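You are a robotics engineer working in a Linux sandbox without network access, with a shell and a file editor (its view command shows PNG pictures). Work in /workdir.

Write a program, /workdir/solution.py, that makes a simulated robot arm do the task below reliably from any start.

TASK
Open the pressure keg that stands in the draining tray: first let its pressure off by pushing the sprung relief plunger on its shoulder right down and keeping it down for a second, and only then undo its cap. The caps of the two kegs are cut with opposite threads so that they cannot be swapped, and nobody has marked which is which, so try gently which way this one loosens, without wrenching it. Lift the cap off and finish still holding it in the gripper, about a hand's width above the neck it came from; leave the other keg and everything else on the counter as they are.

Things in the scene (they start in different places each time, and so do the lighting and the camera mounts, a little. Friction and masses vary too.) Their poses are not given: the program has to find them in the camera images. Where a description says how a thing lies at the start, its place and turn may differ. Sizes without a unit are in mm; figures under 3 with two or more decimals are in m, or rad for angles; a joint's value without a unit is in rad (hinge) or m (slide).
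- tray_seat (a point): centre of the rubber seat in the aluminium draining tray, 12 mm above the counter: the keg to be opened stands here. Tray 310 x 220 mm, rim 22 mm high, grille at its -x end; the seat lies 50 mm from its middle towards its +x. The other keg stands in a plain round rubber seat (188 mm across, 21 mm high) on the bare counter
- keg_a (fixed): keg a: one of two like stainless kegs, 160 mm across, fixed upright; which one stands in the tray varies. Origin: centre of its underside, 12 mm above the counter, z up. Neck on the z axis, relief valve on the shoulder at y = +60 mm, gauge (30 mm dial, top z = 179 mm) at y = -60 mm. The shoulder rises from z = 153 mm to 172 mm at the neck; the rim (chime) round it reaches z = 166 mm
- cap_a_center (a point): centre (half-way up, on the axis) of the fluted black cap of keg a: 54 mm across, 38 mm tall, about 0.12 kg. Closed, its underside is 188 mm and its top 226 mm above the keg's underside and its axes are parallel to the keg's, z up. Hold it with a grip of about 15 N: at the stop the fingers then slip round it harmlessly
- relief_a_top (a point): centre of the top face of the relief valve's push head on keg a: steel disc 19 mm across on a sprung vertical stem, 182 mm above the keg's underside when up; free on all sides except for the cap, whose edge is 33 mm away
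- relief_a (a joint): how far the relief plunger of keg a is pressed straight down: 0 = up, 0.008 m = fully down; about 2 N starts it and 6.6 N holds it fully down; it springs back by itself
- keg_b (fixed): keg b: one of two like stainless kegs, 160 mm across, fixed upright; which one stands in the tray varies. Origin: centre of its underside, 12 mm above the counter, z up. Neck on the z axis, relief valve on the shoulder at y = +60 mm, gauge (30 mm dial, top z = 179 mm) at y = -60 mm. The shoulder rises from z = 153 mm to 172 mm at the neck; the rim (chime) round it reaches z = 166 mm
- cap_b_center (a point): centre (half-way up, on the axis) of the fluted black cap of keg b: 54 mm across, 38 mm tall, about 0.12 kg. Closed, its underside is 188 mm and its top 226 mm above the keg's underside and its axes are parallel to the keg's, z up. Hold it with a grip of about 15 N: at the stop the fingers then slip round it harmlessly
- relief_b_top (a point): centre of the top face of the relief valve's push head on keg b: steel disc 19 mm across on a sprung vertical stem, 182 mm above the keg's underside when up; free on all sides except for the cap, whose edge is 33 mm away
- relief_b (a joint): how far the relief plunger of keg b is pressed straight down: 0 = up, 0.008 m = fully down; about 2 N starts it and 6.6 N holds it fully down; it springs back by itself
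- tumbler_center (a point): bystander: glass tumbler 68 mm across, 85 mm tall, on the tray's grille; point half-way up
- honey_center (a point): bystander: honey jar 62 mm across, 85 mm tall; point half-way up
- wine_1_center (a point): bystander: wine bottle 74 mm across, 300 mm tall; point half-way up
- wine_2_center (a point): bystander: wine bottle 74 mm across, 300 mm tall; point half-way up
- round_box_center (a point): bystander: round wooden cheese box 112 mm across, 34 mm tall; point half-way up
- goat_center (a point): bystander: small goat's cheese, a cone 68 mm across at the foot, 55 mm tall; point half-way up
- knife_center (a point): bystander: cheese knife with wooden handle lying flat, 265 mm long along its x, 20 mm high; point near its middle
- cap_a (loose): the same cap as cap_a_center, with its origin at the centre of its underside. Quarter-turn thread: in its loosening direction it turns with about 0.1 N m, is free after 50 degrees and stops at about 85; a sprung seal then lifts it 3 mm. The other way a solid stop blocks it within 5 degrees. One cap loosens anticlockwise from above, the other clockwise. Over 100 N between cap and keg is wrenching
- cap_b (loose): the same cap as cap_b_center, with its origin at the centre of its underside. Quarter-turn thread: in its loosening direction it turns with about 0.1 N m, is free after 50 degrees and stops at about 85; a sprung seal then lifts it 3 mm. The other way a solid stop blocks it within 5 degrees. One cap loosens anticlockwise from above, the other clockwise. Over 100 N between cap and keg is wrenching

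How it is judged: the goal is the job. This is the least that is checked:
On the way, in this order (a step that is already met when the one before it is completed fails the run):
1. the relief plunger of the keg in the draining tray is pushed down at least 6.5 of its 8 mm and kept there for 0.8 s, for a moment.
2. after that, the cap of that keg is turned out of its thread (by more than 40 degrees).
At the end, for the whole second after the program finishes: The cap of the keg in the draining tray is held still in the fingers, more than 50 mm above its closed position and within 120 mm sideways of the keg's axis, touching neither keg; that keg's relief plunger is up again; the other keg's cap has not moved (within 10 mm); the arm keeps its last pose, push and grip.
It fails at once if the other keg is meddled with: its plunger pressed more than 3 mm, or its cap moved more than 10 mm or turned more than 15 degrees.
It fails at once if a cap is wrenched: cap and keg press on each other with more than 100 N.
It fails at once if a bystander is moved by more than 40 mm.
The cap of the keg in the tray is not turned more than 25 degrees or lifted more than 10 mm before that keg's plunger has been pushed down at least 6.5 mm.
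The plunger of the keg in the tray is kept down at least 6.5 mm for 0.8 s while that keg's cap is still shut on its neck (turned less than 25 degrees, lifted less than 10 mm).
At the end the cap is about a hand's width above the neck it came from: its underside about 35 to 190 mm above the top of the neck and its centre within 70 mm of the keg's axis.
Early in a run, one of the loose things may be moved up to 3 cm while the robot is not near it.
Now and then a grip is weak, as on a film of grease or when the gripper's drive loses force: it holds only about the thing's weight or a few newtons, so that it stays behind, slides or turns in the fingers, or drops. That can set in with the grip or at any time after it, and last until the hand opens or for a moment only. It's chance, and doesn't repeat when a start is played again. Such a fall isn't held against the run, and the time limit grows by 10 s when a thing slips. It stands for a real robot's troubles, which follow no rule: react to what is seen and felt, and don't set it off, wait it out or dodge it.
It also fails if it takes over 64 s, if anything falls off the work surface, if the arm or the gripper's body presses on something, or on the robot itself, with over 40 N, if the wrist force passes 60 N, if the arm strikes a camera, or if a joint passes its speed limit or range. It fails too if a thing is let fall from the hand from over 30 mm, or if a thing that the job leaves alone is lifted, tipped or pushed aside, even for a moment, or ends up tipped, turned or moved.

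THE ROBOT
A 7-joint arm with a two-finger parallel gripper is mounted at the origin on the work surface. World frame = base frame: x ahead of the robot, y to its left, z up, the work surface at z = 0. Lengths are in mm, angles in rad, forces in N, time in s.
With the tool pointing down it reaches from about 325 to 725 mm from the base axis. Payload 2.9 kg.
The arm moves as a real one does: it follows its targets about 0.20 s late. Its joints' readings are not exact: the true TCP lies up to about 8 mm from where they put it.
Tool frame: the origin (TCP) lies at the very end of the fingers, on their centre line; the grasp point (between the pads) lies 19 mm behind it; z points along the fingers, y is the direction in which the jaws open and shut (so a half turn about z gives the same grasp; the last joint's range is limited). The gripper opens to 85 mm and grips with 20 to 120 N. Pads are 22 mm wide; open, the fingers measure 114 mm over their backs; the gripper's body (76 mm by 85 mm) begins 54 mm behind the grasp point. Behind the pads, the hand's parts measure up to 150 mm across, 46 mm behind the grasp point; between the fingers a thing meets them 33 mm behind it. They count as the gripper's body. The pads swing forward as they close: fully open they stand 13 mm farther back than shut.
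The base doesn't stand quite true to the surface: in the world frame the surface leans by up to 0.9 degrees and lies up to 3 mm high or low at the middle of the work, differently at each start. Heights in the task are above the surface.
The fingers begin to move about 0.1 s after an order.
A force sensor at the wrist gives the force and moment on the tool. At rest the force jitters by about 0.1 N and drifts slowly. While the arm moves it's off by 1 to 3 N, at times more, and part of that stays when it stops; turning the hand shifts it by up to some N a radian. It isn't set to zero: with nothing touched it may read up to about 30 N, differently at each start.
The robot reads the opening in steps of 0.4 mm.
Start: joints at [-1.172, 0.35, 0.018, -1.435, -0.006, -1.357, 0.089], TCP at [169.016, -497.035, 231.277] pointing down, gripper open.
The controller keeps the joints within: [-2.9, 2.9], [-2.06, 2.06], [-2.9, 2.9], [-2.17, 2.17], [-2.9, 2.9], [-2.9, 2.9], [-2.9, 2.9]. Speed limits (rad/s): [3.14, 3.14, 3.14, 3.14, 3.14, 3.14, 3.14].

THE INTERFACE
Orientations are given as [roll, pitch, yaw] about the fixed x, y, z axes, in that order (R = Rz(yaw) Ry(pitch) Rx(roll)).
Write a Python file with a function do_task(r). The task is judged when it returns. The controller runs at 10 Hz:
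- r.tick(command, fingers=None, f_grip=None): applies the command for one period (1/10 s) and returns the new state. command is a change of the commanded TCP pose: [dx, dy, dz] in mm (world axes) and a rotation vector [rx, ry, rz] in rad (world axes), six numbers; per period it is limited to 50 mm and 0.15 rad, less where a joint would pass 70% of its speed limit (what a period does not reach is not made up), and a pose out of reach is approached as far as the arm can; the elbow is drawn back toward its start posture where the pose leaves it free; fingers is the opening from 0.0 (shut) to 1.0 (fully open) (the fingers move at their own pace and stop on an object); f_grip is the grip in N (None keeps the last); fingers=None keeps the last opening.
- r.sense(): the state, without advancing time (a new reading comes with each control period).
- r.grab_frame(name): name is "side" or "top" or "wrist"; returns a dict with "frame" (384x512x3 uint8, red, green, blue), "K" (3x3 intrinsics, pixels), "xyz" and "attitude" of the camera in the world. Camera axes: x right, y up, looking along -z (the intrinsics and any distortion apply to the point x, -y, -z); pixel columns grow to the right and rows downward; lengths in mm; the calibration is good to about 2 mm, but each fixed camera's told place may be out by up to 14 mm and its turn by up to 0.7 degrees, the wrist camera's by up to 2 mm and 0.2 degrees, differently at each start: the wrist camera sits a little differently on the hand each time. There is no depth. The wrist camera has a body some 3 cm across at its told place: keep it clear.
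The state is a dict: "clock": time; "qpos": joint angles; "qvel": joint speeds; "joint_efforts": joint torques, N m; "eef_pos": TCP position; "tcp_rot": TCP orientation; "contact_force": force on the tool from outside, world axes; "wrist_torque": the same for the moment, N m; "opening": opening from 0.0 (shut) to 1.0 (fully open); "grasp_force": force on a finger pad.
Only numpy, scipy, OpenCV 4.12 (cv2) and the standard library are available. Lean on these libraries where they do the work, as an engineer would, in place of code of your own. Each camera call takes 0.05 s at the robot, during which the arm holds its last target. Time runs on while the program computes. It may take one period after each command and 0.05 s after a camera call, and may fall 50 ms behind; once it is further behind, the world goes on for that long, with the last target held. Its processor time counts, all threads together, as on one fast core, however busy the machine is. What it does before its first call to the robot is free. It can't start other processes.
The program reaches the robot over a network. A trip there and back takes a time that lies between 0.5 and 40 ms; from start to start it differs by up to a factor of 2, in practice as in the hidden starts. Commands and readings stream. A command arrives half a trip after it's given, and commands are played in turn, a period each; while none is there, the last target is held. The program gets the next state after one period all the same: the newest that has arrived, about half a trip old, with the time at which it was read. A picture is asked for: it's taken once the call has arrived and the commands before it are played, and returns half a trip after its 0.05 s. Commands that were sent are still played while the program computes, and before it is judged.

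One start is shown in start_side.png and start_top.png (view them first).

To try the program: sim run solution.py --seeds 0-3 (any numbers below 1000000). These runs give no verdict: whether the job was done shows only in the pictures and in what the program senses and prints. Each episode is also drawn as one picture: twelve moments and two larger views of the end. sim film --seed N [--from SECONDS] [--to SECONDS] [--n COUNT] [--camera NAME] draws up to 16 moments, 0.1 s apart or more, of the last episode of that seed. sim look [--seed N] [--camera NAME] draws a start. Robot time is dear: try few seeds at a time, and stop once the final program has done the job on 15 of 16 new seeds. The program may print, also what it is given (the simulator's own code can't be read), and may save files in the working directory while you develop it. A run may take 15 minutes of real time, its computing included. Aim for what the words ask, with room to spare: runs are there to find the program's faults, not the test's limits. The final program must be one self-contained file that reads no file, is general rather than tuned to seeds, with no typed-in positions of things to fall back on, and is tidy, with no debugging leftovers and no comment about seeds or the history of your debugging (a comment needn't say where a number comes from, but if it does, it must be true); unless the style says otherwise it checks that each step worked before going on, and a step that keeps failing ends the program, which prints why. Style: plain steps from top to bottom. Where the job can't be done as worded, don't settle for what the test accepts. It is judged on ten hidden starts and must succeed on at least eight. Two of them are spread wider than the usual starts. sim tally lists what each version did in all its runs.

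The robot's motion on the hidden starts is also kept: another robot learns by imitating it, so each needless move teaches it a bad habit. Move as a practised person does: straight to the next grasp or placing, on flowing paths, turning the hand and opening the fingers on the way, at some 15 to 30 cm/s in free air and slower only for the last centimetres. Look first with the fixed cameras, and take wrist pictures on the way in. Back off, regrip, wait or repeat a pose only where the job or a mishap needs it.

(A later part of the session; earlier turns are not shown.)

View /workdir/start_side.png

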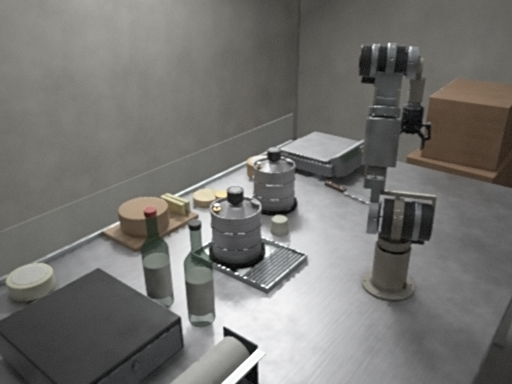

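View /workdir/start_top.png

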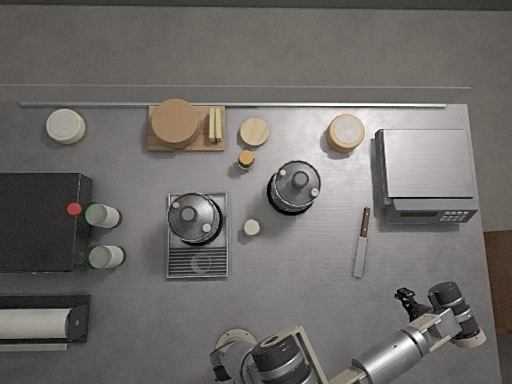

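```bash
cd /workdir; cat > logwrap.py <<'E'

import pickle as _pk, os as _os
_inner = do_task
class _Log:
    def __init__(s, r): s.r=r; s.log=[]; s.shots=[]; s.cmd=np.zeros(6)
    def tick(s, c, fingers=None, f_grip=None):
        st=s.r.tick(c,fingers=fingers,f_grip=f_grip); s.cmd=s.cmd+c; s.log.append((s.cmd,fingers,f_grip,st)); return st
    def sense(s): return s.r.sense()
    def grab_frame(s,n):
        f=s.r.grab_frame(n); s.shots.append((n,f,s.r.sense())); return f
def do_task(r):
    L=_Log(r); L.log.append((L.cmd,None,None,r.sense()))
    try: _inner(L)
    finally:
        n=len(_os.listdir('logs')); _pk.dump((L.log,L.shots),open(f'logs/{n}.pkl','wb')); print('log',n)
E
mkdir -p logs
cat > exp_body.py <<'E'

def wrap(a): return (a+np.pi)%(2*np.pi)-np.pi
def unit(a): return np.array([np.cos(a),np.sin(a)])
class Arm:
    def __init__(s,r):
        s.r=r; s.st=r.sense(); s.pos=s.st['eef_pos'].copy(); s.yaw=s.st['tcp_rot'][2]
        s.R=Rotation.from_euler('xyz',s.st['tcp_rot']); s.vel=np.zeros(3); s.trim=np.zeros(3); s.past=[s.pos]*4
    def step(s,d=(0,0,0),dy=0,trim=0,**k):
        s.yaw+=dy; R=Rotation.from_euler('xyz',[np.pi,0,s.yaw])
        t=trim*(0.7*s.past[-2]+0.3*s.past[-3]-s.st['eef_pos'])
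        s.st=s.r.tick(np.r_[np.array(d)+t,(R*s.R.inv()).as_rotvec()],**k); s.R=R; s.pos=s.pos+d; s.past.append(s.pos)
    def fly(s,pts,gy,speed=280,end=20):
        pts=[np.array(p,float) for p in pts]
        rem=np.linalg.norm(np.diff([s.pos]+pts,axis=0),axis=1)
        want=(pts[0]-s.pos)/rem[0]*min(speed,np.sqrt(2*300*rem.sum()+900)-30+end,rem.sum()*10)
        dv=want-s.vel; s.vel=s.vel+dv*min(1,80/max(np.linalg.norm(dv),1e-9))
        d=s.vel*0.1
        return d,np.clip((gy-s.yaw)*min(1,np.linalg.norm(d)/max(rem.sum()-100,1)),-.12,.12),rem
def do_task(r):
    v=View(r.grab_frame('top'))
    ks=[k for k,_ in find_kegs(v)[:2]]
    keg=max(ks,key=lambda k:grille_score(v,k)[0]); b=valve_bearing(v,keg)[0]
    a=Arm(r); cap=np.array([*keg,238.]); valve=np.array([*(keg+60*unit(b)),194.])
    az=np.arctan2(valve[1],valve[0]); gy=az+wrap(b-np.pi-az)
    d=valve[:2]-a.pos[:2]; d/=np.linalg.norm(d); first=[*(a.pos[:2]+d*100+[40,0]),335]
    i=0;n=0
    while True:
        pts=[first,valve+[0,0,135],valve+[0,0,6]][i:]
        d,dy,rem=a.fly(pts,gy,end=10)
        if i<2 and rem[0]<60: i+=1
        a.step(d,dy,fingers=0. if rem.sum()<200 else None); n+=1
        if rem.sum()-np.linalg.norm(d)<0.5: break
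        if 40<rem.sum()<200 and n%3==0:
            v=View(r.grab_frame('wrist'))
            c,sc=best_circle(v,cap[:2],40,[(cap[2],R_DISC)]); c,q=fit_disc(v,[*c,cap[2]],R_DISC,True)
            if q>.8:
                cap=c
                p,sp=best_circle(v,c[:2]+60*unit(b),8,[(c[2]-44,9.5)],0.5)
                if sp>.5: b=np.arctan2(*(p-c[:2])[::-1])
                valve=cap+[*(60*unit(b)),-44]
            print(a.st['clock'],c,q,np.degrees(b))
    for _ in range(3): a.step(trim=.3)
    f0=a.st['contact_force']; held=0
    print('press',a.st['clock'],valve,a.st['eef_pos'])
    for _ in range(60):
        f=a.st['contact_force'][2]-f0[2]
        a.step([0,0,-np.clip(0.13*(13-f),-1,2)])
        held=held+1 if f>9.5 else 0
        if held>12: break
    z=cap[2]-34
    for k in range(5): a.step([0,0,(z-a.pos[2])/(5-k)],fingers=1.0 if k>2 else None)
    for k in range(3): a.step()
    q7=a.st['qpos'][6]; turn=q7-np.clip(q7,-1.1,1.1); y0=a.yaw; off=a.pos[:2]-cap[:2]
    for u in np.linspace(0,1,11)[1:]:
        u=u*u*(3-2*u); t=turn*u
        p=cap[:2]+(1-u)*np.array([[np.cos(t),-np.sin(t)],[np.sin(t),np.cos(t)]])@off
        a.step([*(p-a.pos[:2]),0],y0+t-a.yaw)
    for _ in range(3): a.step(trim=.3)
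    print('grip',a.st['clock'],cap,a.st['eef_pos'])
    t0=a.st['wrist_torque'][2]; f0=a.st['contact_force']
    def comply():
        f=a.st['contact_force']-f0
        return np.clip(0.04*f,-1,1)
    for _ in range(9): a.step(comply(),fingers=0.,f_grip=15)
    r.grab_frame('wrist')
    for sg in (1,-1):
        y0=a.yaw
        for k in range(40):
            a.step(comply(),sg*(0.035 if k<8 else 0.08))
            if k%4==0: r.grab_frame('wrist')
            if -sg*(a.st['wrist_torque'][2]-t0)>0.45 or abs(a.yaw-y0)>1.7: break
        for _ in range(3): a.step(comply())
        if abs(a.yaw-y0)>0.8: break
    for _ in range(3): a.step(comply(),-sg*0.04)
    r.grab_frame('wrist')
    for k in range(16):
        if a.st['contact_force'][2]-f0[2]<-10: break
        a.step([0,0,2 if k<6 else 8])
    for _ in range(6): a.step()
    r.grab_frame('wrist'); r.grab_frame('side')
E
cat vis.py exp_body.py logwrap.py > exp.py; sim run exp.py --seeds 0-1
cat > show.py <<'E'
import pickle,sys,numpy as np
np.set_printoptions(precision=1,suppress=True,linewidth=220,floatmode='fixed')
log,shots=pickle.load(open(f'logs/{sys.argv[1]}.pkl','rb'))
t0=float(sys.argv[2]); t1=float(sys.argv[3]) if len(sys.argv)>3 else 99
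s0=log[0][3]; z=None
for c,f,g,s in log:
    if not t0<=s['clock']<=t1: continue
    z=z or s
    print('%5.2f'%s['clock'],c[:3]+s0['eef_pos'],s['eef_pos'],'yaw %6.1f %6.1f'%(np.degrees(c[5]+s0['tcp_rot'][2]),np.degrees(s['tcp_rot'][2])),'F',s['contact_force']-z['contact_force'],'T %.2f %.2f %.3f'%tuple(s['wrist_torque']-z['wrist_torque']),'o %.1f g %.1f q7 %.2f'%(s['opening']*85,s['grasp_force'],s['qpos'][6]),f,g)
E
python3 show.py 0 3.8; python3 show.py 1 2.5
```

```text
seed 0: ran (17.92 s, 0.07 s of it while the program computed)
  peaks (forces smoothed over 0.04 s; joint_speed as a share of its limit): {'wrist_N': 22.71, 'joint_speed': 0.31}
  printed:
    3.1333 [543.85240487 120.57377927 241.64736632] 1.0 110.61501239555894
    3.5167 [544.42724227 121.18950571 241.21617628] 1.0 110.6150123955589
    3.8917 [544.43553423 121.22625776 240.86183659] 0.8125 110.16681499950538
    press 4.8667 [523.75025957 177.54782923 196.86183659] [521.61702653 175.17414443 204.49361602]
    grip 9.4667 [544.43553423 121.22625776 240.86183659] [543.12092826 119.84139189 206.90540795]
    log 0
seed 1: ran (17.52 s, 0.05 s of it while the program computed)
  peaks (forces smoothed over 0.04 s; joint_speed as a share of its limit): {'wrist_N': 18.46, 'joint_speed': 0.33}
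  printed:
    1.9167 [ 494.4527385  -352.54433056  235.93352074] 1.0 59.51555417558366
    2.2917 [ 494.5750379  -352.9039446   237.61671577] 0.7291666666666666 59.51555417558366
    2.6667 [ 494.51725763 -352.95736648  236.33491926] 0.7083333333333334 59.51555417558366
    press 3.5417 [ 524.89100469 -300.8383159   191.93352074] [ 524.83570426 -301.10911445  197.28250237]
    grip 8.1417 [ 494.4527385  -352.54433056  235.93352074] [ 494.76327689 -352.74189899  201.68137126]
    log 1
seed 0 drawn, picture: /workdir/pics/film_6_0.png
seed 1 drawn, picture: /workdir/pics/film_6_1.png
2 run
 3.89 [538.9 205.0 249.1] [545.0 218.0 289.1] yaw  -70.0  -70.0 F [0.0 0.0 0.0] T 0.00 0.00 0.000 o 0.0 g 0.0 q7 1.81 0.0 None
 4.07 [534.4 196.9 235.4] [542.0 203.8 259.7] yaw  -70.0  -70.6 F [-0.1 -0.9  1.0] T -0.01 -0.01 -0.003 o 0.0 g 0.0 q7 1.80 0.0 None
 4.17 [530.7 190.2 224.1] [539.9 196.9 249.5] yaw  -70.0  -70.8 F [-0.3 -1.8  0.2] T -0.02 -0.01 -0.001 o 0.0 g 0.0 q7 1.79 0.0 None
 4.27 [527.8 184.9 215.2] [536.2 190.9 238.3] yaw  -70.0  -70.8 F [ 0.0 -1.2  0.5] T -0.02 0.00 0.003 o 0.0 g 0.0 q7 1.77 0.0 None
 4.37 [525.6 181.0 208.6] [532.5 185.4 227.8] yaw  -70.0  -70.7 F [-1.0 -0.2 -0.6] T -0.02 0.00 -0.008 o 0.0 g 0.0 q7 1.76 0.0 None
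 4.47 [524.3 178.5 204.4] [529.0 180.8 219.0] yaw  -70.0  -70.6 F [-0.4  0.3 -1.0] T -0.02 -0.01 -0.008 o 0.0 g 0.0 q7 1.75 0.0 None
 4.57 [523.8 177.6 202.8] [525.8 177.6 212.6] yaw  -70.0  -70.5 F [ 0.1 -0.3 -0.6] T -0.02 0.00 0.004 o 0.0 g 0.0 q7 1.74 0.0 None
 4.67 [523.4 178.1 200.8] [523.6 175.6 208.6] yaw  -70.0  -70.4 F [-0.3 -1.2 -0.4] T -0.03 0.00 -0.003 o 0.0 g 0.0 q7 1.73 None None
 4.77 [523.5 178.7 199.2] [522.3 175.0 206.1] yaw  -70.0  -70.4 F [-0.7 -1.1  0.1] T -0.02 -0.00 -0.009 o 0.0 g 0.0 q7 1.73 None None
 4.87 [523.9 179.5 198.2] [521.6 175.2 204.5] yaw  -70.0  -70.3 F [-0.2 -0.7  0.1] T -0.03 -0.01 0.002 o 0.0 g 0.0 q7 1.72 None None
 4.97 [523.9 179.5 196.5] [521.4 176.0 204.0] yaw  -70.0  -70.3 F [-0.1 -0.4  0.2] T -0.03 -0.00 -0.001 o 0.0 g 0.0 q7 1.72 None None
 5.07 [523.9 179.5 194.8] [521.3 177.3 203.9] yaw  -70.0  -70.2 F [-0.2 -0.8 -0.4] T -0.03 -0.00 -0.011 o 0.0 g 0.0 q7 1.72 None None
 5.17 [523.9 179.5 193.1] [520.8 179.1 202.3] yaw  -70.0  -70.0 F [-0.8 -1.7 -0.6] T -0.05 0.00 0.001 o 0.0 g 0.0 q7 1.72 None None
 5.27 [523.9 179.5 191.3] [520.1 181.2 199.5] yaw  -70.0  -69.8 F [ 0.1 -1.0  0.1] T -0.02 -0.00 -0.001 o 0.0 g 0.0 q7 1.72 None None
 5.37 [523.9 179.5 189.6] [520.6 179.8 196.9] yaw  -70.0  -69.9 F [-0.3 -0.6  0.2] T -0.04 -0.01 -0.006 o 0.0 g 0.0 q7 1.71 None None
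 5.47 [523.9 179.5 187.9] [521.0 178.3 194.8] yaw  -70.0  -70.1 F [-1.2  0.5  2.0] T 0.19 0.14 0.003 o 0.0 g 1.0 q7 1.71 None None
 5.57 [523.9 179.5 186.4] [521.0 178.3 193.2] yaw  -70.0  -70.2 F [-1.6  0.9  3.3] T 0.29 0.19 0.000 o 0.0 g 1.5 q7 1.71 None None
 5.67 [523.9 179.5 185.2] [521.0 178.3 191.5] yaw  -70.0  -70.2 F [-1.5  2.1  4.4] T 0.46 0.27 0.002 o 0.0 g 2.0 q7 1.71 None None
 5.77 [523.9 179.5 184.0] [521.0 178.2 189.9] yaw  -70.0  -70.2 F [-1.9  2.6  4.9] T 0.62 0.37 0.008 o 0.0 g 2.4 q7 1.70 None None
 5.87 [523.9 179.5 182.9] [521.0 178.2 188.6] yaw  -70.0  -70.2 F [-2.4  3.2  5.8] T 0.74 0.42 0.004 o 0.0 g 2.8 q7 1.70 None None
 5.97 [523.9 179.5 182.0] [520.9 178.2 187.5] yaw  -70.0  -70.2 F [-2.3  3.4  6.8] T 0.75 0.43 0.001 o 0.0 g 3.1 q7 1.70 None None
 6.07 [523.9 179.5 181.2] [520.9 178.2 187.2] yaw  -70.0  -70.2 F [-2.8  4.1 12.7] T 0.86 0.49 0.006 o 0.0 g 6.4 q7 1.70 None None
 6.17 [523.9 179.5 181.1] [521.0 178.2 187.1] yaw  -70.0  -70.2 F [-3.9  4.0 16.7] T 0.83 0.64 0.002 o 0.0 g 8.3 q7 1.70 None None
 6.27 [523.9 179.5 181.6] [520.9 178.2 187.0] yaw  -70.0  -70.1 F [-3.9  3.9 19.8] T 0.87 0.67 0.006 o 0.0 g 9.9 q7 1.70 None None
 6.37 [523.9 179.5 182.4] [520.9 178.2 187.0] yaw  -70.0  -70.1 F [-3.1  4.4 21.6] T 0.94 0.52 0.007 o 0.0 g 10.8 q7 1.69 None None
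 6.47 [523.9 179.5 183.4] [520.9 178.2 187.0] yaw  -70.0  -70.1 F [-2.9  4.4 21.3] T 0.92 0.45 0.003 o 0.0 g 10.5 q7 1.69 None None
 6.57 [523.9 179.5 184.4] [520.9 178.2 187.1] yaw  -70.0  -70.1 F [-3.0  4.0 18.7] T 0.88 0.49 0.005 o 0.0 g 9.4 q7 1.69 None None
 6.67 [523.9 179.5 185.2] [520.9 178.2 187.1] yaw  -70.0  -70.1 F [-2.7  3.9 15.9] T 0.83 0.47 0.006 o 0.0 g 7.9 q7 1.69 None None
 6.77 [523.9 179.5 185.5] [520.9 178.2 187.2] yaw  -70.0  -70.2 F [-2.3  3.8 13.1] T 0.82 0.39 0.000 o 0.0 g 6.5 q7 1.69 None None
 6.87 [523.9 179.5 185.5] [520.9 178.2 187.2] yaw  -70.0  -70.2 F [-2.3  3.8 11.4] T 0.80 0.37 0.002 o 0.0 g 5.7 q7 1.69 None None
 6.97 [523.9 179.5 185.3] [520.9 178.2 187.2] yaw  -70.0  -70.2 F [-2.1  3.8 10.5] T 0.81 0.32 0.005 o 0.0 g 5.2 q7 1.68 None None
 7.07 [523.9 179.5 185.0] [520.9 178.2 187.2] yaw  -70.0  -70.2 F [-2.0  3.9 10.7] T 0.82 0.31 0.009 o 0.0 g 5.3 q7 1.68 None None
 7.17 [523.9 179.5 184.6] [520.9 178.2 187.2] yaw  -70.0  -70.2 F [-2.0  4.0 11.5] T 0.83 0.33 0.004 o 0.0 g 5.7 q7 1.68 None None
 7.27 [523.9 179.5 184.4] [520.9 178.2 187.2] yaw  -70.0  -70.2 F [-2.2  4.1 12.2] T 0.85 0.31 0.002 o 0.0 g 6.1 q7 1.68 None None
 7.37 [523.9 179.5 184.3] [520.9 178.2 187.2] yaw  -70.0  -70.2 F [-2.0  4.2 12.9] T 0.87 0.31 0.003 o 0.0 g 6.4 q7 1.68 None None
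 7.47 [523.9 179.5 187.9] [520.9 178.2 187.2] yaw  -70.0  -70.2 F [-2.0  4.0 13.0] T 0.85 0.32 0.011 o 0.0 g 6.5 q7 1.68 None None
 7.57 [523.9 179.5 191.5] [520.9 178.2 187.3] yaw  -70.0  -70.2 F [-0.8  4.0  6.8] T 0.81 0.10 0.005 o 0.0 g 3.4 q7 1.68 None None
 7.67 [523.9 179.5 195.0] [520.9 178.2 188.8] yaw  -70.0  -70.2 F [-0.4  4.1  5.2] T 0.85 -0.04 0.004 o -0.0 g 2.7 q7 1.68 None None
 7.77 [523.9 179.5 198.6] [520.8 177.8 190.9] yaw  -70.0  -70.2 F [0.3 3.6 4.2] T 0.70 -0.17 -0.004 o -0.0 g 2.1 q7 1.67 1.0 None
 7.87 [523.9 179.5 202.2] [518.5 174.9 193.4] yaw  -70.0  -69.6 F [-3.2 -0.6  3.1] T -0.00 0.48 -0.000 o 9.4 g 1.4 q7 1.66 1.0 None
 7.97 [523.9 179.5 202.2] [520.1 173.9 196.4] yaw  -70.0  -69.9 F [-0.2 -0.5  0.5] T -0.02 -0.04 -0.015 o 24.6 g 0.0 q7 1.66 None None
 8.07 [523.9 179.5 202.2] [520.9 174.9 199.1] yaw  -70.0  -70.1 F [-0.5  0.1  0.1] T -0.02 -0.01 -0.010 o 39.4 g 0.0 q7 1.67 None None
 8.17 [523.9 179.5 202.2] [521.2 175.5 201.6] yaw  -70.0  -70.2 F [-0.7 -0.4  0.3] T -0.02 -0.02 -0.004 o 54.2 g 0.0 q7 1.67 None None
 8.27 [523.7 177.6 202.2] [521.2 175.9 203.1] yaw  -69.1  -70.2 F [-0.2 -0.3  0.1] T -0.02 -0.01 -0.004 o 68.6 g 0.0 q7 1.67 None None
 8.37 [523.2 172.5 202.2] [521.2 175.6 204.0] yaw  -66.6  -69.9 F [-0.5 -0.9 -0.1] T -0.02 -0.01 -0.012 o 81.7 g 0.0 q7 1.66 None None
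 8.47 [523.1 165.0 202.2] [521.5 174.9 205.6] yaw  -63.0  -68.5 F [-1.2  0.0 -0.0] T 0.01 0.01 -0.017 o 84.9 g 0.0 q7 1.64 None None
 8.57 [524.3 156.3 202.2] [522.6 170.3 207.5] yaw  -58.6  -66.3 F [ 0.3 -0.4 -0.5] T -0.01 -0.02 -0.008 o 84.9 g 0.0 q7 1.59 None None
 8.67 [526.8 147.3 202.2] [522.7 162.5 207.6] yaw  -53.8  -63.1 F [-0.5 -1.3 -0.7] T -0.05 0.01 -0.017 o 84.9 g 0.0 q7 1.52 None None
 8.77 [530.7 139.1 202.2] [523.7 154.9 207.6] yaw  -49.0  -59.0 F [ 0.6 -0.3 -0.2] T -0.06 0.01 -0.012 o 84.9 g 0.0 q7 1.43 None None
 8.87 [535.4 132.2 202.2] [525.9 147.2 207.5] yaw  -44.5  -54.5 F [-1.7 -0.4 -0.9] T -0.07 0.00 -0.021 o 84.9 g 0.0 q7 1.34 None None
 8.97 [539.9 127.2 202.2] [528.7 139.1 207.4] yaw  -40.9  -50.0 F [-1.7 -1.8  1.3] T -0.09 0.01 -0.021 o 84.9 g 0.0 q7 1.25 None None
 9.07 [543.3 124.2 202.2] [531.2 131.8 207.7] yaw  -38.4  -45.9 F [-2.0 -1.1 -0.0] T -0.11 0.01 -0.039 o 84.9 g 0.0 q7 1.16 None None
 9.17 [544.6 123.2 202.2] [535.4 126.8 208.8] yaw  -37.5  -42.4 F [-0.9 -0.8 -0.1] T -0.12 -0.00 -0.032 o 84.9 g 0.0 q7 1.09 None None
 9.27 [546.6 122.1 201.6] [538.4 123.0 209.0] yaw  -37.5  -40.1 F [-0.7 -0.7  0.1] T -0.12 0.01 -0.031 o 84.9 g 0.0 q7 1.05 None None
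 9.37 [548.3 121.6 201.0] [541.0 120.6 208.6] yaw  -37.5  -38.9 F [-1.3 -0.6  0.3] T -0.13 0.00 -0.046 o 84.9 g 0.0 q7 1.02 None None
 9.47 [549.4 121.8 200.4] [543.1 119.8 206.9] yaw  -37.5  -38.2 F [-1.4 -1.0  0.3] T -0.12 0.00 -0.043 o 84.9 g 0.0 q7 1.01 None None
 9.57 [549.4 121.8 200.4] [544.8 120.2 205.2] yaw  -37.5  -37.9 F [-1.2 -0.8  0.2] T -0.13 0.00 -0.048 o 84.9 g 0.0 q7 1.00 0.0 15
 9.67 [549.4 121.9 200.4] [545.8 120.6 204.0] yaw  -37.5  -37.7 F [-1.5 -0.9  0.3] T -0.13 0.01 -0.048 o 76.2 g 0.0 q7 1.00 0.0 15
 9.77 [549.4 121.9 200.4] [546.6 119.2 203.6] yaw  -37.5  -37.8 F [-1.6 -0.5  0.2] T -0.13 -0.01 -0.046 o 62.5 g 0.0 q7 1.00 0.0 15
 9.87 [549.4 121.9 200.4] [546.9 118.4 203.6] yaw  -37.5  -37.8 F [-2.3 -0.8  0.7] T -0.13 0.07 -0.057 o 53.5 g 23.5 q7 1.00 0.0 15
 9.97 [549.3 121.9 200.4] [546.9 118.3 203.6] yaw  -37.5  -37.9 F [-4.1  0.3  2.1] T 0.10 0.35 -0.049 o 53.5 g 23.7 q7 1.00 0.0 15
10.07 [549.2 121.9 200.5] [546.9 118.3 203.6] yaw  -37.5  -37.8 F [-4.1  0.1  3.0] T 0.06 0.41 -0.049 o 53.5 g 23.8 q7 1.00 0.0 15
10.17 [549.1 122.0 200.6] [546.9 118.4 203.6] yaw  -37.5  -37.8 F [-3.8  0.1  3.2] T 0.02 0.34 -0.036 o 53.5 g 23.8 q7 0.99 0.0 15
10.27 [549.0 122.0 200.7] [546.9 118.4 203.6] yaw  -37.5  -37.8 F [-3.1 -0.1  3.0] T -0.02 0.22 -0.040 o 53.5 g 23.8 q7 0.99 0.0 15
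10.37 [549.0 122.1 200.8] [546.9 118.4 203.6] yaw  -37.5  -37.8 F [-2.3 -0.5  2.8] T -0.05 0.09 -0.041 o 53.5 g 23.8 q7 0.99 0.0 15
10.54 [548.9 122.1 200.9] [546.9 118.4 203.6] yaw  -35.5  -37.8 F [-1.2 -0.9  2.3] T -0.14 -0.06 -0.055 o 53.5 g 23.7 q7 0.99 None None
10.72 [548.9 122.1 201.0] [546.9 118.5 203.6] yaw  -33.5  -36.9 F [-1.2 -1.0  2.4] T -0.11 -0.06 -0.076 o 53.5 g 23.7 q7 0.97 None None
10.82 [548.9 122.1 201.1] [546.9 118.5 203.6] yaw  -31.5  -35.7 F [-1.6 -2.1  2.2] T -0.22 -0.06 -0.076 o 53.5 g 23.7 q7 0.95 None None
10.93 [548.9 122.0 201.2] [547.0 118.7 203.6] yaw  -29.5  -34.0 F [-1.8 -1.8  3.5] T -0.22 0.05 -0.082 o 53.5 g 23.8 q7 0.92 None None
11.03 [548.9 122.0 201.3] [547.0 118.9 203.5] yaw  -27.5  -32.2 F [-2.1 -1.7  5.4] T -0.24 0.06 -0.088 o 53.5 g 23.9 q7 0.89 None None
11.20 [548.9 122.0 201.5] [547.2 119.2 203.5] yaw  -25.5  -29.3 F [-3.2 -1.1  6.5] T -0.28 0.15 -0.095 o 53.5 g 24.1 q7 0.84 None None
11.30 [548.8 122.0 201.8] [547.3 119.4 203.5] yaw  -23.5  -27.9 F [-3.2 -1.9  7.8] T -0.29 0.16 -0.091 o 53.5 g 24.2 q7 0.82 None None
11.40 [548.7 121.9 202.1] [547.4 119.5 203.5] yaw  -21.5  -26.2 F [-3.1 -1.6  7.7] T -0.25 0.18 -0.097 o 53.5 g 24.2 q7 0.79 None None
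11.50 [548.7 121.9 202.4] [547.5 119.6 203.5] yaw  -16.9  -24.2 F [-3.3 -1.4  7.1] T -0.23 0.18 -0.104 o 53.5 g 24.2 q7 0.76 None None
11.68 [548.6 121.9 202.6] [547.9 120.1 203.5] yaw  -12.3  -19.6 F [-4.1 -2.1  4.3] T -0.27 0.25 -0.106 o 53.5 g 23.9 q7 0.68 None None
11.78 [548.5 121.8 202.8] [548.0 120.3 203.5] yaw   -7.7  -16.7 F [-2.5 -1.7  3.5] T -0.20 -0.03 -0.110 o 53.5 g 23.9 q7 0.63 None None
11.88 [548.4 121.8 202.9] [547.9 120.6 203.5] yaw   -3.1  -12.9 F [-2.8 -1.9  2.2] T -0.18 -0.11 -0.127 o 53.5 g 23.8 q7 0.57 None None
11.97 [548.4 121.8 203.0] [547.8 121.0 203.5] yaw    1.4   -8.6 F [-1.9 -1.9  1.8] T -0.18 -0.10 -0.126 o 53.5 g 23.8 q7 0.49 None None
12.15 [548.4 121.7 203.1] [547.6 121.6 203.6] yaw    6.0   -1.7 F [-1.8 -1.6  1.5] T -0.18 -0.12 -0.149 o 53.5 g 23.7 q7 0.38 None None
12.25 [548.3 121.7 203.1] [547.5 121.8 203.6] yaw   10.6    1.6 F [-2.5 -0.5  1.8] T -0.12 -0.10 -0.146 o 53.5 g 23.7 q7 0.32 None None
12.35 [548.3 121.7 203.2] [547.4 122.0 203.7] yaw   15.2    5.5 F [-2.5 -0.6  1.9] T -0.10 -0.06 -0.149 o 53.5 g 23.7 q7 0.26 None None
12.45 [548.2 121.7 203.2] [547.4 122.1 204.0] yaw   19.8    9.8 F [-4.2 -0.9  4.5] T -0.10 -0.03 -0.148 o 53.5 g 23.9 q7 0.18 None None
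12.63 [548.1 121.8 203.4] [547.5 122.0 204.8] yaw   24.4   16.8 F [-3.2 -1.1  5.3] T -0.13 -0.10 -0.151 o 53.5 g 24.0 q7 0.06 None None
12.73 [548.1 121.7 203.6] [547.5 121.9 204.9] yaw   28.9   20.0 F [-3.0 -2.0  5.1] T -0.15 -0.11 -0.162 o 53.5 g 24.0 q7 0.01 None None
12.83 [548.0 121.7 203.8] [547.5 122.0 205.0] yaw   33.5   23.9 F [-3.4 -1.6  5.2] T -0.15 -0.12 -0.162 o 53.5 g 24.0 q7 -0.06 None None
12.93 [547.9 121.7 204.0] [547.5 122.0 205.2] yaw   38.1   28.1 F [-2.6 -2.1  4.5] T -0.15 -0.14 -0.167 o 53.5 g 23.9 q7 -0.13 None None
13.12 [547.9 121.6 204.2] [547.6 122.1 205.5] yaw   42.7   35.2 F [-3.1 -1.7  4.7] T -0.14 -0.14 -0.177 o 53.5 g 23.9 q7 -0.25 None None
13.22 [547.8 121.6 204.3] [547.6 122.1 205.5] yaw   47.3   38.3 F [-2.9 -2.4  4.8] T -0.14 -0.16 -0.178 o 53.5 g 23.9 q7 -0.30 None None
13.32 [547.7 121.6 204.5] [547.7 122.2 205.7] yaw   51.9   42.2 F [-2.4 -2.7  4.3] T -0.13 -0.15 -0.181 o 53.5 g 23.9 q7 -0.37 None None
13.42 [547.7 121.5 204.7] [547.7 122.2 205.8] yaw   56.4   46.5 F [-2.2 -1.8  4.5] T -0.12 -0.16 -0.206 o 53.5 g 23.9 q7 -0.44 None None
13.59 [547.7 121.5 204.8] [547.8 122.5 205.8] yaw   61.0   52.4 F [-2.6  0.8  3.4] T 0.34 0.03 -1.332 o 53.5 g 24.1 q7 -0.54 None None
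13.69 [547.6 121.5 205.0] [547.7 122.6 205.8] yaw   61.0   55.4 F [-2.0  0.6  2.1] T 0.08 -0.04 -1.643 o 53.5 g 26.0 q7 -0.60 None None
13.79 [547.6 121.6 205.0] [547.7 122.7 205.8] yaw   61.0   57.5 F [-3.6 -1.0  4.4] T 0.23 -0.04 -1.822 o 53.5 g 29.8 q7 -0.63 None None
13.89 [547.5 121.6 205.2] [547.4 122.4 205.8] yaw   61.0   59.1 F [-1.4 -0.4  1.5] T 0.31 -0.41 -1.837 o 53.5 g 32.1 q7 -0.66 None None
13.99 [547.5 121.6 205.3] [547.1 122.0 205.9] yaw   58.7   59.9 F [ 2.4  2.7 -3.3] T 0.89 -1.04 -1.693 o 53.5 g 32.9 q7 -0.68 None None
14.09 [547.6 121.8 205.1] [547.0 121.7 206.0] yaw   56.4   59.8 F [ 6.8  4.3 -5.0] T 1.14 -1.92 -1.345 o 53.5 g 33.0 q7 -0.68 None None
14.19 [548.0 122.0 204.9] [546.9 121.7 206.3] yaw   54.2   58.8 F [ 9.2  4.9 -1.4] T 1.31 -2.33 -0.693 o 53.5 g 33.0 q7 -0.66 None None
14.37 [548.0 122.0 206.9] [545.8 122.2 207.1] yaw   54.2   56.1 F [ 3.2  3.6 -0.8] T 1.01 -1.29 -0.321 o 53.5 g 32.8 q7 -0.62 None None
14.47 [548.0 122.0 208.9] [545.6 122.3 207.4] yaw   54.2   55.3 F [ 1.9  3.1 -2.2] T 0.91 -1.00 -0.297 o 53.5 g 32.6 q7 -0.60 None None
14.57 [548.0 122.0 210.9] [545.3 122.4 208.7] yaw   54.2   55.0 F [ 1.4  3.0 -2.1] T 0.93 -0.92 -0.282 o 53.5 g 32.6 q7 -0.60 None None
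14.67 [548.0 122.0 212.9] [545.3 122.3 210.2] yaw   54.2   54.9 F [ 1.2  3.1 -2.2] T 0.93 -0.91 -0.284 o 53.5 g 32.6 q7 -0.60 None None
14.77 [548.0 122.0 214.9] [545.2 122.3 211.9] yaw   54.2   54.8 F [ 1.2  3.2 -1.9] T 0.90 -0.89 -0.276 o 53.5 g 32.6 q7 -0.60 None None
< truncated lines 124-160 >
... -0.011 o 0.0 g 2.9 q7 1.68 None None
 4.64 [ 524.1 -301.9  179.9] [ 523.9 -302.4  182.9] yaw -120.0 -119.9 F [-2.0  0.1  7.1] T 0.19 0.41 -0.012 o 0.0 g 3.2 q7 1.67 None None
 4.74 [ 524.1 -301.9  179.2] [ 523.9 -302.4  182.7] yaw -120.0 -119.9 F [-3.0  1.0 11.1] T 0.37 0.60 -0.011 o 0.0 g 5.2 q7 1.67 None None
 4.84 [ 524.1 -301.9  178.9] [ 523.9 -302.4  182.7] yaw -120.0 -119.9 F [-4.1  1.6 14.8] T 0.46 0.79 -0.010 o 0.0 g 7.1 q7 1.67 None None
 4.94 [ 524.1 -301.9  179.1] [ 523.9 -302.4  182.6] yaw -120.0 -119.9 F [-4.5  2.0 16.9] T 0.52 0.91 -0.009 o 0.0 g 8.1 q7 1.67 None None
 5.04 [ 524.1 -301.9  179.6] [ 523.9 -302.4  182.6] yaw -120.0 -119.9 F [-5.0  2.1 17.4] T 0.54 0.95 -0.010 o 0.0 g 8.3 q7 1.67 None None
 5.14 [ 524.1 -301.9  180.2] [ 523.9 -302.4  182.6] yaw -120.0 -119.9 F [-4.7  1.9 17.2] T 0.53 0.91 -0.024 o 0.0 g 8.2 q7 1.67 None None
 5.24 [ 524.1 -301.9  180.7] [ 523.9 -302.4  182.6] yaw -120.0 -119.9 F [-4.8  1.9 17.0] T 0.52 0.89 -0.016 o 0.0 g 8.1 q7 1.67 None None
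 5.34 [ 524.1 -301.9  181.2] [ 523.9 -302.4  182.6] yaw -120.0 -119.9 F [-4.5  1.9 16.9] T 0.50 0.87 -0.015 o 0.0 g 8.1 q7 1.67 None None
 5.44 [ 524.1 -301.9  181.7] [ 523.9 -302.4  182.6] yaw -120.0 -119.9 F [-4.4  1.8 16.9] T 0.50 0.85 -0.015 o 0.0 g 8.0 q7 1.67 None None
 5.54 [ 524.1 -301.9  182.2] [ 523.9 -302.4  182.6] yaw -120.0 -119.9 F [-4.2  1.9 16.8] T 0.50 0.84 -0.015 o 0.0 g 8.0 q7 1.67 None None
 5.64 [ 524.1 -301.9  182.7] [ 523.9 -302.4  182.6] yaw -120.0 -119.9 F [-4.2  1.4 16.7] T 0.42 0.80 -0.017 o 0.0 g 8.0 q7 1.67 None None
 5.74 [ 524.1 -301.9  183.1] [ 523.9 -302.4  182.6] yaw -120.0 -119.9 F [-4.3  1.5 16.8] T 0.42 0.80 -0.018 o 0.0 g 8.0 q7 1.67 None None
 5.84 [ 524.1 -301.9  183.6] [ 523.9 -302.4  182.6] yaw -120.0 -119.9 F [-2.6  0.7 16.2] T 0.30 0.52 -0.017 o 0.0 g 7.7 q7 1.67 None None
 5.94 [ 524.1 -301.9  184.0] [ 523.8 -302.4  182.6] yaw -120.0 -119.9 F [-1.9  0.2 15.7] T 0.19 0.33 -0.006 o 0.0 g 7.5 q7 1.67 None None
 6.04 [ 524.1 -301.9  184.3] [ 523.8 -302.4  182.7] yaw -120.0 -119.9 F [-1.5 -0.3 13.2] T 0.10 0.26 -0.010 o 0.0 g 6.2 q7 1.67 None None
 6.14 [ 524.1 -301.9  187.3] [ 523.8 -302.3  182.7] yaw -120.0 -119.9 F [-0.9 -0.6 11.0] T 0.03 0.13 -0.012 o 0.0 g 5.1 q7 1.67 None None
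 6.24 [ 524.1 -301.9  190.2] [ 523.8 -302.3  182.9] yaw -120.0 -119.9 F [-0.5 -1.3  6.9] T -0.14 0.03 -0.006 o -0.0 g 3.1 q7 1.67 None None
 6.34 [ 524.1 -301.9  193.1] [ 523.8 -302.3  184.0] yaw -120.0 -119.9 F [-0.6 -0.8  5.9] T -0.04 -0.01 -0.016 o -0.0 g 2.8 q7 1.67 None None
 6.44 [ 524.1 -301.9  196.1] [ 523.9 -302.4  185.6] yaw -120.0 -119.9 F [ 0.1 -0.6  5.0] T -0.01 -0.03 -0.009 o -0.0 g 2.3 q7 1.67 1.0 None
 6.54 [ 524.1 -301.9  199.0] [ 524.5 -302.8  188.3] yaw -120.0 -119.2 F [ 1.7 -1.9  4.0] T -0.27 -0.40 -0.009 o 9.4 g 1.5 q7 1.66 1.0 None
 6.64 [ 524.1 -301.9  199.0] [ 522.9 -302.2  190.5] yaw -120.0 -119.5 F [-0.8 -1.2  0.4] T -0.03 0.04 -0.006 o 24.6 g 0.0 q7 1.67 None None
 6.74 [ 524.1 -301.9  199.0] [ 521.6 -302.1  193.5] yaw -120.0 -119.7 F [-0.6 -1.8  1.2] T -0.04 0.04 -0.001 o 39.4 g 0.0 q7 1.67 None None
 6.84 [ 524.1 -301.9  199.0] [ 522.4 -302.7  196.1] yaw -120.0 -119.8 F [-0.7 -0.9  0.1] T -0.06 0.04 -0.010 o 54.2 g 0.0 q7 1.67 None None
 6.94 [ 522.5 -302.8  199.0] [ 523.2 -302.3  197.5] yaw -119.1 -119.8 F [-0.4 -0.7  0.7] T -0.03 0.03 0.001 o 68.6 g 0.0 q7 1.67 None None
 7.04 [ 518.2 -305.7  199.0] [ 523.4 -302.1  198.5] yaw -116.6 -119.5 F [-0.3 -0.8  0.3] T -0.04 0.03 -0.008 o 81.7 g 0.0 q7 1.67 None None
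 7.14 [ 512.4 -310.4  199.0] [ 523.8 -301.9  200.6] yaw -113.0 -118.1 F [-0.4 -0.3  0.9] T -0.03 0.02 -0.007 o 84.9 g 0.0 q7 1.64 None None
 7.24 [ 506.3 -316.8  199.0] [ 521.9 -301.6  201.6] yaw -108.5 -115.5 F [-0.5 -1.4 -0.1] T -0.04 0.03 -0.009 o 84.9 g 0.0 q7 1.60 None None
 7.34 [ 501.0 -324.5  199.0] [ 518.1 -304.0  201.5] yaw -103.7 -112.0 F [-1.2 -1.0  0.6] T -0.00 0.04 -0.020 o 84.9 g 0.0 q7 1.53 None None
 7.44 [ 497.1 -332.7  199.0] [ 512.3 -311.0  201.6] yaw  -98.9 -108.0 F [-0.3 -0.5  1.6] T -0.02 0.06 -0.033 o 84.9 g 0.0 q7 1.45 None None
 7.54 [ 494.8 -340.6  199.0] [ 507.4 -318.4  201.7] yaw  -94.4 -103.5 F [-1.2 -1.1  1.1] T -0.02 0.06 -0.041 o 84.9 g 0.0 q7 1.36 None None
 7.64 [ 493.8 -347.3  199.0] [ 503.3 -326.5  201.6] yaw  -90.8  -98.9 F [-0.9 -1.2  0.8] T -0.03 0.04 -0.041 o 84.9 g 0.0 q7 1.27 None None
 7.74 [ 493.6 -351.9  199.0] [ 499.0 -334.7  201.6] yaw  -88.3  -94.9 F [-0.4 -1.8  2.0] T -0.02 0.06 -0.054 o 84.9 g 0.0 q7 1.19 None None
 7.84 [ 493.7 -353.6  199.0] [ 495.3 -344.1  203.5] yaw  -87.4  -91.8 F [-0.4 -0.4  1.8] T -0.05 0.05 -0.066 o 84.9 g 0.0 q7 1.12 None None
 7.94 [ 493.4 -355.2  198.5] [ 492.5 -350.7  204.1] yaw  -87.4  -89.7 F [ 0.4 -1.6  1.5] T -0.04 0.09 -0.065 o 84.9 g 0.0 q7 1.07 None None
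 8.04 [ 494.0 -355.6  197.9] [ 492.8 -353.1  203.8] yaw  -87.4  -88.4 F [-0.3 -1.0  0.6] T -0.03 0.07 -0.071 o 84.9 g 0.0 q7 1.05 None None
 8.14 [ 494.5 -355.4  197.3] [ 494.8 -352.7  201.7] yaw  -87.4  -87.5 F [ 0.2 -1.1  1.0] T -0.03 0.08 -0.068 o 84.9 g 0.0 q7 1.04 None None
 8.24 [ 494.5 -355.4  197.3] [ 496.8 -351.4  199.7] yaw  -87.4  -87.0 F [ 0.0 -0.6  0.3] T -0.02 0.07 -0.071 o 84.9 g 0.0 q7 1.03 0.0 15
 8.34 [ 494.5 -355.4  197.3] [ 497.2 -351.5  198.6] yaw  -87.4  -86.9 F [ 0.5 -1.2  0.5] T -0.01 0.06 -0.074 o 76.2 g 0.0 q7 1.03 0.0 15
 8.44 [ 494.5 -355.4  197.3] [ 496.3 -353.0  198.0] yaw  -87.4  -87.0 F [ 0.2 -0.8  0.4] T -0.01 0.05 -0.080 o 62.5 g 0.0 q7 1.03 0.0 15
 8.54 [ 494.5 -355.4  197.3] [ 492.9 -355.7  198.4] yaw  -87.4  -87.6 F [-5.2  2.0  8.1] T 0.45 1.22 -0.072 o 53.5 g 23.9 q7 1.03 0.0 15
 8.64 [ 494.3 -355.3  197.5] [ 492.9 -356.0  198.4] yaw  -87.4  -87.4 F [-3.8  0.7  5.8] T 0.26 0.93 -0.086 o 53.5 g 23.7 q7 1.03 0.0 15
 8.74 [ 494.1 -355.2  197.7] [ 492.9 -356.0  198.4] yaw  -87.4  -87.4 F [-3.1  1.6  5.3] T 0.45 0.81 -0.077 o 53.5 g 23.7 q7 1.03 0.0 15
 8.84 [ 494.0 -355.1  197.9] [ 492.9 -356.0  198.4] yaw  -87.4  -87.4 F [-2.9  1.7  5.9] T 0.47 0.80 -0.069 o 53.5 g 23.7 q7 1.03 0.0 15
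 8.94 [ 493.9 -355.0  198.1] [ 492.9 -356.0  198.4] yaw  -87.4  -87.4 F [-3.1  1.2  5.5] T 0.38 0.81 -0.075 o 53.5 g 23.7 q7 1.02 0.0 15
 9.04 [ 493.7 -354.9  198.3] [ 492.9 -356.0  198.4] yaw  -87.4  -87.5 F [-2.9  1.6  5.4] T 0.44 0.81 -0.080 o 53.5 g 23.7 q7 1.02 0.0 15
 9.22 [ 493.6 -354.8  198.5] [ 492.9 -356.0  198.4] yaw  -85.4  -87.5 F [-2.7  1.4  5.2] T 0.41 0.82 -0.083 o 53.5 g 23.6 q7 1.02 None None
 9.39 [ 493.5 -354.7  198.6] [ 493.1 -355.9  198.4] yaw  -83.4  -86.3 F [-2.7  2.0  5.1] T 0.56 0.77 -0.228 o 53.5 g 23.7 q7 1.00 None None
 9.49 [ 493.4 -354.5  198.8] [ 493.4 -355.7  198.4] yaw  -81.3  -85.1 F [-3.2  1.6  5.4] T 0.47 0.87 -0.268 o 53.5 g 23.7 q7 0.98 None None
 9.59 [ 493.2 -354.4  199.0] [ 493.8 -355.3  198.4] yaw  -79.3  -83.5 F [-3.5  2.1  7.1] T 0.59 0.90 -0.308 o 53.5 g 23.8 q7 0.96 None None
 9.69 [ 493.1 -354.3  199.2] [ 493.9 -355.2  198.3] yaw  -77.3  -82.4 F [-3.2  3.7  8.4] T 0.85 1.04 -1.141 o 53.5 g 24.0 q7 0.93 None None
 9.87 [ 493.0 -354.1  199.5] [ 494.3 -356.2  198.3] yaw  -77.3  -79.6 F [-0.8  1.8  6.4] T 0.52 0.48 -1.225 o 53.5 g 24.3 q7 0.89 None None
 9.97 [ 492.9 -354.0  199.7] [ 494.4 -356.4  198.3] yaw  -77.3  -79.0 F [-0.8  1.0  5.1] T 0.32 0.37 -1.277 o 53.5 g 24.9 q7 0.88 None None
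10.07 [ 492.9 -353.9  199.9] [ 494.4 -356.4  198.3] yaw  -77.3  -78.7 F [-0.0  1.3  5.9] T 0.40 0.34 -1.373 o 53.5 g 25.2 q7 0.87 None None
10.17 [ 492.9 -353.8  200.1] [ 494.5 -356.5  198.3] yaw  -79.3  -78.4 F [0.9 0.4 5.4] T 0.26 0.18 -1.360 o 53.5 g 25.7 q7 0.86 None None
10.34 [ 492.9 -353.7  200.3] [ 494.5 -356.6  198.3] yaw  -81.3  -78.7 F [ 1.5 -1.7 -0.1] T -0.05 0.10 -0.911 o 53.5 g 24.9 q7 0.87 None None
10.44 [ 492.9 -353.8  200.2] [ 494.4 -356.7  198.4] yaw  -83.4  -79.5 F [ 2.5 -3.4 -2.7] T -0.37 -0.03 -0.373 o 53.5 g 24.5 q7 0.88 None None
10.54 [ 493.0 -353.9  200.1] [ 494.1 -356.6  198.5] yaw  -85.4  -80.9 F [ 3.7 -6.5 -6.3] T -0.89 -0.23 -0.110 o 53.5 g 24.2 q7 0.91 None None
10.64 [ 493.2 -354.1  199.8] [ 493.3 -355.7  198.5] yaw  -87.4  -82.7 F [ 3.1 -5.4 -6.0] T -0.66 -0.11 -0.080 o 53.5 g 24.2 q7 0.94 None None
10.82 [ 493.3 -354.2  199.5] [ 492.3 -354.3  198.5] yaw  -89.4  -85.3 F [ 2.1 -4.5 -5.7] T -0.71 -0.11 -0.065 o 53.5 g 24.2 q7 0.98 None None
10.92 [ 493.4 -354.4  199.2] [ 492.3 -353.9  198.6] yaw  -91.4  -86.8 F [  3.8  -6.2 -11.3] T -0.96 -0.28 -0.021 o 53.5 g 23.7 q7 1.00 None None
11.02 [ 493.5 -354.6  198.8] [ 492.5 -353.6  198.7] yaw  -93.4  -88.5 F [  4.8  -8.5 -16.0] T -1.27 -0.49 -0.019 o 53.5 g 24.3 q7 1.03 None None
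11.12 [ 493.7 -354.9  198.1] [ 492.7 -353.3  198.6] yaw  -98.0  -90.3 F [  4.1  -7.7 -14.4] T -1.16 -0.30 0.020 o 53.5 g 24.6 q7 1.06 None None
11.29 [ 493.8 -355.1  197.5] [ 492.7 -353.3  198.6] yaw -102.5  -94.9 F [  1.2  -5.1 -10.7] T -0.76 0.13 0.032 o 53.5 g 24.9 q7 1.14 None None
11.39 [ 493.9 -355.3  197.0] [ 492.7 -353.3  198.6] yaw -107.1  -97.8 F [ 0.7 -4.8 -9.4] T -0.60 0.26 0.021 o 53.5 g 25.0 q7 1.18 None None
11.49 [ 493.9 -355.5  196.6] [ 492.7 -353.3  198.6] yaw -111.7 -101.6 F [-0.6 -4.1 -7.4] T -0.49 0.38 0.065 o 53.5 g 25.1 q7 1.25 None None
11.59 [ 493.9 -355.6  196.2] [ 492.5 -353.5  198.6] yaw -116.3 -105.8 F [-2.0 -3.8 -5.6] T -0.50 0.43 0.055 o 53.5 g 25.2 q7 1.31 None None
11.77 [ 493.8 -355.7  196.0] [ 492.2 -353.9  198.6] yaw -120.9 -112.7 F [-1.3 -4.0 -3.5] T -0.51 0.42 0.053 o 53.5 g 25.3 q7 1.43 None None
11.87 [ 493.7 -355.8  195.8] [ 492.1 -353.9  198.6] yaw -125.5 -116.0 F [-2.0 -3.7 -2.6] T -0.48 0.39 0.047 o 53.5 g 25.4 q7 1.48 None None
11.97 [ 493.6 -355.9  195.7] [ 492.0 -353.9  198.7] yaw -130.0 -119.9 F [-1.3 -4.4 -2.0] T -0.44 0.46 0.051 o 53.5 g 25.5 q7 1.54 None None
12.07 [ 493.6 -356.0  195.6] [ 492.0 -353.9  198.7] yaw -134.6 -124.2 F [-2.2 -2.5 -1.6] T -0.32 0.52 0.047 o 53.5 g 25.6 q7 1.62 None None
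12.24 [ 493.5 -356.1  195.4] [ 492.1 -354.0  198.8] yaw -139.2 -131.0 F [-2.8 -2.5  0.6] T -0.32 0.51 0.063 o 53.5 g 25.6 q7 1.73 None None
12.34 [ 493.4 -356.1  195.4] [ 492.0 -354.2  199.1] yaw -143.8 -134.3 F [-2.4 -3.0  1.2] T -0.30 0.52 0.067 o 53.5 g 25.7 q7 1.78 None None
12.44 [ 493.2 -356.2  195.4] [ 492.0 -354.6  200.0] yaw -148.4 -138.2 F [-3.6 -1.6  5.3] T -0.13 0.62 0.047 o 53.5 g 26.0 q7 1.85 None None
12.54 [ 493.1 -356.2  195.6] [ 491.8 -354.9  200.3] yaw -153.0 -142.5 F [-4.5 -1.1  5.6] T -0.13 0.62 0.055 o 53.5 g 26.0 q7 1.92 None None
12.72 [ 492.9 -356.2  195.8] [ 491.4 -355.2  200.4] yaw -157.5 -149.3 F [-4.8 -1.6  5.9] T -0.12 0.64 0.055 o 53.5 g 26.0 q7 2.03 None None
12.82 [ 492.7 -356.2  196.0] [ 491.2 -355.2  200.5] yaw -162.1 -152.6 F [-4.0 -1.0  5.1] T -0.14 0.63 0.061 o 53.5 g 26.0 q7 2.09 None None
12.92 [ 492.5 -356.2  196.2] [ 491.0 -355.1  200.6] yaw -166.7 -156.5 F [-3.8 -0.5  5.7] T -0.09 0.64 0.075 o 53.5 g 26.0 q7 2.15 None None
13.02 [ 492.4 -356.2  196.4] [ 490.9 -354.9  200.7] yaw -171.3 -160.8 F [-4.9 -0.9  5.1] T -0.06 0.65 0.075 o 53.5 g 26.0 q7 2.22 None None
13.19 [ 492.2 -356.2  196.5] [ 490.9 -353.5  200.6] yaw -175.9 -167.6 F [-5.8  1.5  5.4] T 0.22 0.82 0.150 o 53.5 g 26.0 q7 2.34 None None
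13.29 [ 491.9 -356.1  196.7] [ 490.8 -352.6  200.5] yaw -175.9 -170.7 F [-6.2  3.3  5.5] T 0.44 0.99 0.211 o 53.5 g 26.0 q7 2.39 None None
13.39 [ 491.7 -355.9  196.9] [ 490.7 -352.4  200.5] yaw -175.9 -172.5 F [-7.1  2.5  4.8] T 0.34 1.09 0.753 o 53.5 g 25.7 q7 2.42 None None
13.49 [ 491.4 -355.8  197.0] [ 490.7 -352.3  200.5] yaw -175.9 -173.5 F [-8.0  2.2  5.3] T 0.33 1.23 1.017 o 53.5 g 25.6 q7 2.44 None None
13.59 [ 491.0 -355.7  197.2] [ 490.7 -352.3  200.5] yaw -173.6 -173.8 F [-9.4  3.5  8.1] T 0.61 1.48 1.025 o 53.5 g 25.9 q7 2.45 None None
13.69 [ 490.7 -355.5  197.5] [ 490.7 -352.3  200.4] yaw -171.3 -173.6 F [-11.5   5.2  10.1] T 0.92 1.85 0.667 o 53.5 g 26.2 q7 2.45 None None
13.79 [ 490.2 -355.2  197.9] [ 490.8 -352.4  200.3] yaw -169.0 -172.4 F [-8.4  3.0  7.7] T 0.47 1.33 0.189 o 53.5 g 26.1 q7 2.43 None None
13.97 [ 490.2 -355.2  199.9] [ 490.8 -352.5  200.0] yaw -169.0 -169.9 F [-5.7  0.9  5.9] T 0.06 0.81 0.027 o 53.5 g 26.0 q7 2.39 None None
14.07 [ 490.2 -355.2  201.9] [ 490.9 -352.5  200.1] yaw -169.0 -169.5 F [-5.7  0.3  4.9] T 0.02 0.82 0.002 o 53.5 g 25.9 q7 2.39 None None
14.17 [ 490.2 -355.2  203.9] [ 490.9 -352.6  200.6] yaw -169.0 -169.1 F [-6.1  2.4  4.7] T 0.34 0.95 0.025 o 53.5 g 25.9 q7 2.38 None None
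14.27 [ 490.2 -355.2  205.9] [ 491.1 -352.9  201.4] yaw -169.0 -168.4 F [-7.2  2.9  3.5] T 0.47 1.09 0.034 o 53.5 g 25.8 q7 2.37 None None
14.37 [ 490.2 -355.2  207.9] [ 491.0 -353.0  201.9] yaw -169.0 -168.2 F [-4.4  0.7 -0.6] T 0.09 0.55 0.053 o 53.5 g 25.5 q7 2.37 None None
14.47 [ 490.2 -355.2  209.9] [ 490.7 -352.9  202.8] yaw -169.0 -168.4 F [-1.6  0.4 -1.0] T -0.09 0.02 0.025 o 53.5 g 25.5 q7 2.37 None None
14.57 [ 490.2 -355.2  217.9] [ 490.4 -353.1  205.4] yaw -169.0 -168.5 F [-2.2  0.9 -1.1] T 0.07 0.09 0.049 o 53.5 g 25.5 q7 2.38 None None
14.67 [ 490.2 -355.2  225.9] [ 490.5 -353.4  210.2] yaw -169.0 -168.6 F [-1.6  0.7 -0.8] T 0.10 0.11 0.049 o 53.5 g 25.5 q7 2.38 None None
14.77 [ 490.2 -355.2  233.9] [ 490.6 -354.4  217.6] yaw -169.0 -168.7 F [-1.5  0.1 -1.0] T -0.06 0.14 0.025 o 53.5 g 25.5 q7 2.38 None None
14.87 [ 490.2 -355.2  241.9] [ 490.2 -355.8  225.6] yaw -169.0 -168.9 F [-1.8 -1.2  0.2] T -0.13 0.04 0.020 o 53.5 g 25.5 q7 2.39 None None
14.97 [ 490.2 -355.2  249.9] [ 490.4 -355.6  233.5] yaw -169.0 -168.9 F [-1.6 -0.7 -0.1] T -0.09 0.02 0.031 o 53.5 g 25.5 q7 2.39 None None
15.07 [ 490.2 -355.2  257.9] [ 490.4 -355.5  241.5] yaw -169.0 -168.9 F [-1.3 -0.3  0.1] T -0.10 0.02 0.026 o 53.5 g 25.5 q7 2.39 None None
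15.17 [ 490.2 -355.2  265.9] [ 490.4 -355.5  249.4] yaw -169.0 -168.9 F [-1.6 -0.6 -0.7] T -0.10 0.03 0.028 o 53.5 g 25.5 q7 2.39 None None
15.27 [ 490.2 -355.2  273.9] [ 490.4 -355.4  257.4] yaw -169.0 -168.9 F [-1.6  0.4 -0.4] T -0.09 0.02 0.026 o 53.5 g 25.5 q7 2.40 None None
15.37 [ 490.2 -355.2  281.9] [ 490.4 -355.4  265.4] yaw -169.0 -168.9 F [-0.9 -1.2 -0.4] T -0.10 0.02 0.023 o 53.5 g 25.5 q7 2.40 None None
15.47 [ 490.2 -355.2  289.9] [ 490.4 -355.3  273.4] yaw -169.0 -168.9 F [-1.7 -0.7 -0.5] T -0.10 0.02 0.022 o 53.5 g 25.5 q7 2.40 None None
15.57 [ 490.2 -355.2  289.9] [ 490.5 -355.4  281.3] yaw -169.0 -168.9 F [-1.7 -0.2 -0.4] T -0.10 0.02 0.017 o 53.5 g 25.5 q7 2.40 None None
15.67 [ 490.2 -355.2  289.9] [ 490.5 -355.4  286.8] yaw -169.0 -168.9 F [-1.8 -0.2 -0.5] T -0.10 0.02 0.025 o 53.5 g 25.5 q7 2.40 None None
15.77 [ 490.2 -355.2  289.9] [ 490.4 -355.3  288.8] yaw -169.0 -168.9 F [-1.3 -0.0 -0.8] T -0.09 0.02 0.029 o 53.5 g 25.5 q7 2.41 None None
15.87 [ 490.2 -355.2  289.9] [ 490.3 -355.3  289.5] yaw -169.0 -168.9 F [-1.5 -0.5 -0.5] T -0.09 0.02 0.029 o 53.5 g 25.5 q7 2.41 None None
15.97 [ 490.2 -355.2  289.9] [ 490.3 -355.3  289.8] yaw -169.0 -168.9 F [-1.6 -0.3 -0.4] T -0.10 0.02 0.027 o 53.5 g 25.5 q7 2.41 None None
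16.07 [ 490.2 -355.2  289.9] [ 490.4 -355.3  290.0] yaw -169.0 -168.9 F [-1.7 -0.4 -0.6] T -0.10 0.02 0.024 o 53.5 g 25.5 q7 2.41 None None
```

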